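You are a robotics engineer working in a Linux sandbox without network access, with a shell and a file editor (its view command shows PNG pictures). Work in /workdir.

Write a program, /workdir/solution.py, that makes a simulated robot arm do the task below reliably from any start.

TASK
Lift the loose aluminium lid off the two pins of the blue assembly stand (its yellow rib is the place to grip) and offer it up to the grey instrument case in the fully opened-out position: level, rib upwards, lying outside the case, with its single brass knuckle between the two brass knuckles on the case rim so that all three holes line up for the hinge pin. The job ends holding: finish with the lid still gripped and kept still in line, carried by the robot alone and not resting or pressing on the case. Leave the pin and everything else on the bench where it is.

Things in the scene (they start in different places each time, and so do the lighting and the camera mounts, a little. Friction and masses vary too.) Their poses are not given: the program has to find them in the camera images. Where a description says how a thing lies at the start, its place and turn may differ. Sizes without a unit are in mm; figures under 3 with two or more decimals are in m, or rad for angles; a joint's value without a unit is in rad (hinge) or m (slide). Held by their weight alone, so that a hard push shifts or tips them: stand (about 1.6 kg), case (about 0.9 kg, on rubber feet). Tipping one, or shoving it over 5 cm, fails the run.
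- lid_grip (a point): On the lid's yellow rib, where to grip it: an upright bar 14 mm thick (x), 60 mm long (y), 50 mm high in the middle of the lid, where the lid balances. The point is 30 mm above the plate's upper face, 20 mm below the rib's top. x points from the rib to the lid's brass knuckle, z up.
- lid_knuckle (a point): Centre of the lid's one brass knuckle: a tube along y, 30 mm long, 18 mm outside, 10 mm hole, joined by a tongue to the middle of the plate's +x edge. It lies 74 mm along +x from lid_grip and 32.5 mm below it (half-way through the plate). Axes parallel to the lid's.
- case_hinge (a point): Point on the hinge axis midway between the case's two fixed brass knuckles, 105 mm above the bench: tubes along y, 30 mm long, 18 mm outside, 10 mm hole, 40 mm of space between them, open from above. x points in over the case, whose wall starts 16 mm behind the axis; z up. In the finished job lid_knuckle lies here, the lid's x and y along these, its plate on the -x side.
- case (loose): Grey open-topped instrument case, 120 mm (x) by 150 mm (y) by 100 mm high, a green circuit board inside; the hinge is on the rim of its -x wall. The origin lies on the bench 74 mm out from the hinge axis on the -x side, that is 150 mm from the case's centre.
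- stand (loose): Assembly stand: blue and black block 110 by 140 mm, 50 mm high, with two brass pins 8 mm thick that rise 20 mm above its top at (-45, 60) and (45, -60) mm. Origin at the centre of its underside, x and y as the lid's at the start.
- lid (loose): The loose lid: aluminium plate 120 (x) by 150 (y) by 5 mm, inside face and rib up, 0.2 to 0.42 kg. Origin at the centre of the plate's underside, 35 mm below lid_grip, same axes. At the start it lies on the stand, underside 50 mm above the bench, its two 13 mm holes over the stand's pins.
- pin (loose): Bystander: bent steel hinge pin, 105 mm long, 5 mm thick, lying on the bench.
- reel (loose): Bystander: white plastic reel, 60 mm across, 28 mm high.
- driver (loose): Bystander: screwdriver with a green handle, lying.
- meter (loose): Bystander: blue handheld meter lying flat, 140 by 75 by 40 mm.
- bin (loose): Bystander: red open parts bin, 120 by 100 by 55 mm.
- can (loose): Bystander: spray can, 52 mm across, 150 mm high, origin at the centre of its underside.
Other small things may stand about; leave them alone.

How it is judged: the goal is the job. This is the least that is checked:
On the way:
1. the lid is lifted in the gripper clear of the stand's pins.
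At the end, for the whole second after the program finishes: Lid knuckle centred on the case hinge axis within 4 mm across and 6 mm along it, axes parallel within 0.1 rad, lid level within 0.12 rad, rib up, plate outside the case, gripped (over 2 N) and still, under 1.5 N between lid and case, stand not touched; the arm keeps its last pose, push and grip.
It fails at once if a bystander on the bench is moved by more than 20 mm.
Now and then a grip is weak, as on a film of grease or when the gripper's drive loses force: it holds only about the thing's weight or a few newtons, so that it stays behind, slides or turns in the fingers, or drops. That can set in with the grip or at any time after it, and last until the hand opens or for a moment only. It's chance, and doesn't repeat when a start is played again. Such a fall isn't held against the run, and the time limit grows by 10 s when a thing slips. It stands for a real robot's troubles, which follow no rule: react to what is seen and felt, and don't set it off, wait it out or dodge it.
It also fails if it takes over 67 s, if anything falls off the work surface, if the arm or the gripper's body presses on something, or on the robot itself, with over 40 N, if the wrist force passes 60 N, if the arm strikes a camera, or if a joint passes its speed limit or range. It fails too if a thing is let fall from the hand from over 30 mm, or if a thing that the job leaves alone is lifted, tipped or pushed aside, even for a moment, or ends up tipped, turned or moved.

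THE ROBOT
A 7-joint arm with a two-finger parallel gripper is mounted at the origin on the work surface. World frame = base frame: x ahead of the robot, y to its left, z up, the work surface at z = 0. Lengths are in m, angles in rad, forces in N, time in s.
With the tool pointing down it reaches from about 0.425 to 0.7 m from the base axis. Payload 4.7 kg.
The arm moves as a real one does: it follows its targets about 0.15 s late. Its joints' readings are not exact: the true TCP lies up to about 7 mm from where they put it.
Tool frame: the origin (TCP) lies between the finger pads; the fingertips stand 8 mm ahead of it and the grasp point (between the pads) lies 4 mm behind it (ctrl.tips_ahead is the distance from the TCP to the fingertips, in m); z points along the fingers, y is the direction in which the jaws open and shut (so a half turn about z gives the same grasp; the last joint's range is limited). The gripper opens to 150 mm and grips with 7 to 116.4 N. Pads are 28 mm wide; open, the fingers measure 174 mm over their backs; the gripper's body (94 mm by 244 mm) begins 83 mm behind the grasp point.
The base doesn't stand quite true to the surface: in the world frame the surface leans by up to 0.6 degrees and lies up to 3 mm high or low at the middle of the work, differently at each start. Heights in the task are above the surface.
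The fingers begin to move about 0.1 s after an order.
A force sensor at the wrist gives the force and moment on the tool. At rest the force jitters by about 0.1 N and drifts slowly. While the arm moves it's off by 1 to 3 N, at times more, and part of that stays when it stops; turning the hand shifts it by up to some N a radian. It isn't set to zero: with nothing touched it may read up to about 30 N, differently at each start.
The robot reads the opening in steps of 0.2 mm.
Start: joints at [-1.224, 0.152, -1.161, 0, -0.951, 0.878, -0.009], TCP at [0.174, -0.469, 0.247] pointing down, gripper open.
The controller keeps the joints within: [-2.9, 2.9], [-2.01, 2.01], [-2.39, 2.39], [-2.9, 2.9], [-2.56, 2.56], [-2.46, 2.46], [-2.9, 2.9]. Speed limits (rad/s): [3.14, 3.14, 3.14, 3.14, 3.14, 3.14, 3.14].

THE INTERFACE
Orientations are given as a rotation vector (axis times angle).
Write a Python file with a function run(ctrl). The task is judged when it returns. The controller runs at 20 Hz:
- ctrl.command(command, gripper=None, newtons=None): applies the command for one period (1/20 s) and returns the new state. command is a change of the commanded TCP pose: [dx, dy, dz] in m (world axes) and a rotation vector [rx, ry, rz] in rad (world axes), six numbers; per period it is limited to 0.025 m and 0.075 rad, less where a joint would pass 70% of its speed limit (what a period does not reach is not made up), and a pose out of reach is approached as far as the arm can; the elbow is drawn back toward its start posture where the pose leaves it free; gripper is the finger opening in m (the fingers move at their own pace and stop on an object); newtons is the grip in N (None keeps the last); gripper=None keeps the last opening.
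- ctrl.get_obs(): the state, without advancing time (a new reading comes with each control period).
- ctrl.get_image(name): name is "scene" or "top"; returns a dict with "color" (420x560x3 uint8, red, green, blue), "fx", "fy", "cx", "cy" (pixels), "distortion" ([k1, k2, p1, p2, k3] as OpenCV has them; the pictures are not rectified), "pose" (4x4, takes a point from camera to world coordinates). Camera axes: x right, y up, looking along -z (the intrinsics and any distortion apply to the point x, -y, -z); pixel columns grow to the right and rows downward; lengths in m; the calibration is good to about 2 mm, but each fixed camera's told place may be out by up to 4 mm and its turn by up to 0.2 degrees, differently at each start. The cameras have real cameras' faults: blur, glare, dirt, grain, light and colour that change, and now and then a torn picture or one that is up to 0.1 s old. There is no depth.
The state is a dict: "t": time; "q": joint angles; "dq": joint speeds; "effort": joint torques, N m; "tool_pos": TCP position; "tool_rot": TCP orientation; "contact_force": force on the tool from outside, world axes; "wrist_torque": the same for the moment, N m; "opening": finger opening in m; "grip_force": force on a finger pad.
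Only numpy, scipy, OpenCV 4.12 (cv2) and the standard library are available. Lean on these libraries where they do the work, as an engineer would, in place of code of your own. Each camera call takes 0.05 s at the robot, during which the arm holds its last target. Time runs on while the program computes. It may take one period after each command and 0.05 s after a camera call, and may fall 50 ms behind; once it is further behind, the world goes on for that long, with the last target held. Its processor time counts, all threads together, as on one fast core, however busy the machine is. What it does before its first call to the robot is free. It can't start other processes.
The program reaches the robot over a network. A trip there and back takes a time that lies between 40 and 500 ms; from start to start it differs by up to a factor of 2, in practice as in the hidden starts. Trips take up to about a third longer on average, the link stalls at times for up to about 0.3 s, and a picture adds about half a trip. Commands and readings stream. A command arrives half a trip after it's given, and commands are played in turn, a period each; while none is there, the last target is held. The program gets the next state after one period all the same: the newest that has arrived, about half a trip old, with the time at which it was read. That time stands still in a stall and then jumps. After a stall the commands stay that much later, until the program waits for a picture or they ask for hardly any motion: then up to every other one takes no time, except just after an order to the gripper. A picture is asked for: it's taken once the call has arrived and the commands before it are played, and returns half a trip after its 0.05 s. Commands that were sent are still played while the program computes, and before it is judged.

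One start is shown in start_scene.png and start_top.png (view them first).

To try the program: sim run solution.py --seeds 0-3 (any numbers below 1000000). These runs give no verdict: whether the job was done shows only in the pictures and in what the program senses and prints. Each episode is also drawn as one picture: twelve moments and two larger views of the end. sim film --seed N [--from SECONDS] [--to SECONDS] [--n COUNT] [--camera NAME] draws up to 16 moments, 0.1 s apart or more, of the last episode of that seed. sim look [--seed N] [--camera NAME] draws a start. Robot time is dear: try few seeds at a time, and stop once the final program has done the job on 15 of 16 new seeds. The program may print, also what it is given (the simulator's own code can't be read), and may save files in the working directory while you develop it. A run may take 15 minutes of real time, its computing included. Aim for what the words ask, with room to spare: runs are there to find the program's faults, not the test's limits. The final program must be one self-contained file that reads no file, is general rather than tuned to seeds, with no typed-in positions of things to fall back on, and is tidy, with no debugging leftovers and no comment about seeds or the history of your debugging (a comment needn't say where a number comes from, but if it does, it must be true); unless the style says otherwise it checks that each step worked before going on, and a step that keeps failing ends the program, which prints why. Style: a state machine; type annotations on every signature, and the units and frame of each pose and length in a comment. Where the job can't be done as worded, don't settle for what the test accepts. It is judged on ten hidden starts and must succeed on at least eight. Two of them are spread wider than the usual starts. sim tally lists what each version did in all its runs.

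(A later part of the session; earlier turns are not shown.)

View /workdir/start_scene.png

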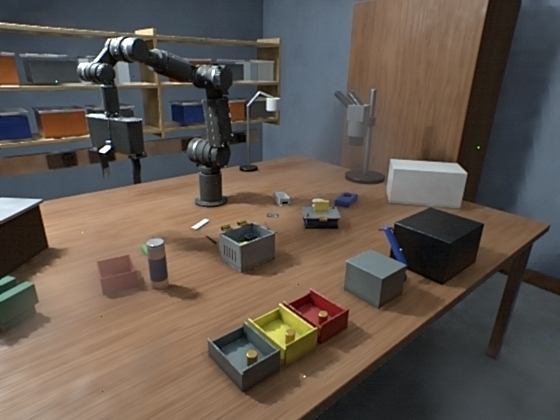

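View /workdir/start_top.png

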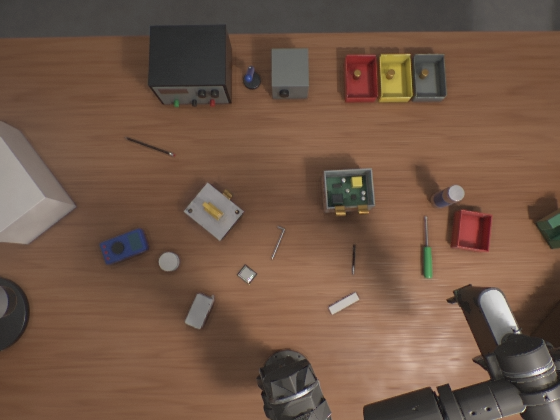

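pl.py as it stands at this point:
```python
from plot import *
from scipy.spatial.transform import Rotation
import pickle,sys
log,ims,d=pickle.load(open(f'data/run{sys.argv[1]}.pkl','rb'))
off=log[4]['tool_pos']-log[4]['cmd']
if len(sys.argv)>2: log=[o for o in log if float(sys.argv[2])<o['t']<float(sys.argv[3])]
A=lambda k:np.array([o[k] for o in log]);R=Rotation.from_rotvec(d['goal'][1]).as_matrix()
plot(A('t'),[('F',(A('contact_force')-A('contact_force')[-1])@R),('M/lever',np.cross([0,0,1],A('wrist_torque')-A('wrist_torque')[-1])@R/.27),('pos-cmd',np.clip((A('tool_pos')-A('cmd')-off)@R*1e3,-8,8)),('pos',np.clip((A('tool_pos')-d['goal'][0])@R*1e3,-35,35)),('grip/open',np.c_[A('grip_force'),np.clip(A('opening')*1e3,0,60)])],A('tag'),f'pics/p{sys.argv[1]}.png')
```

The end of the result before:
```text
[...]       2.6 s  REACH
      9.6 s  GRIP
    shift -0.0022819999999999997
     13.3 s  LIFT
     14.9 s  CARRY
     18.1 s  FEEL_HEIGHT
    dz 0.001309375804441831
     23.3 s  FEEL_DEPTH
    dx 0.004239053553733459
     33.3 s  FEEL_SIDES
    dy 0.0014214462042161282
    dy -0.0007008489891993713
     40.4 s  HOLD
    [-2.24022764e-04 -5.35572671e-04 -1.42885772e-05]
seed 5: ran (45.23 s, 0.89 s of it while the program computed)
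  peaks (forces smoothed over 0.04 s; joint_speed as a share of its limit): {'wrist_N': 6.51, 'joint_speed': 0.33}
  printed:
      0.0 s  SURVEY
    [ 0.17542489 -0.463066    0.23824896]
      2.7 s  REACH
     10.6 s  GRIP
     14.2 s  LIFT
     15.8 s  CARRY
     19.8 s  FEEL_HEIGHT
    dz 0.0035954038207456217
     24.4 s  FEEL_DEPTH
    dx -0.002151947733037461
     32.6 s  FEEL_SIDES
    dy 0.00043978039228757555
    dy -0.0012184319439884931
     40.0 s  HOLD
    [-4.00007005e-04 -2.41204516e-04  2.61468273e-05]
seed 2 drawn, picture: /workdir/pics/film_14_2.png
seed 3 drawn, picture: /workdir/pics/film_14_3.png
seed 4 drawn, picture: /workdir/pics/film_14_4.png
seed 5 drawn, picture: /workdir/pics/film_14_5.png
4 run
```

```bash
cd /workdir; python3 pl.py 4
```

View /workdir/pics/p4.png

View /workdir/pics/p2.png

View /workdir/pics/film_14_2.png

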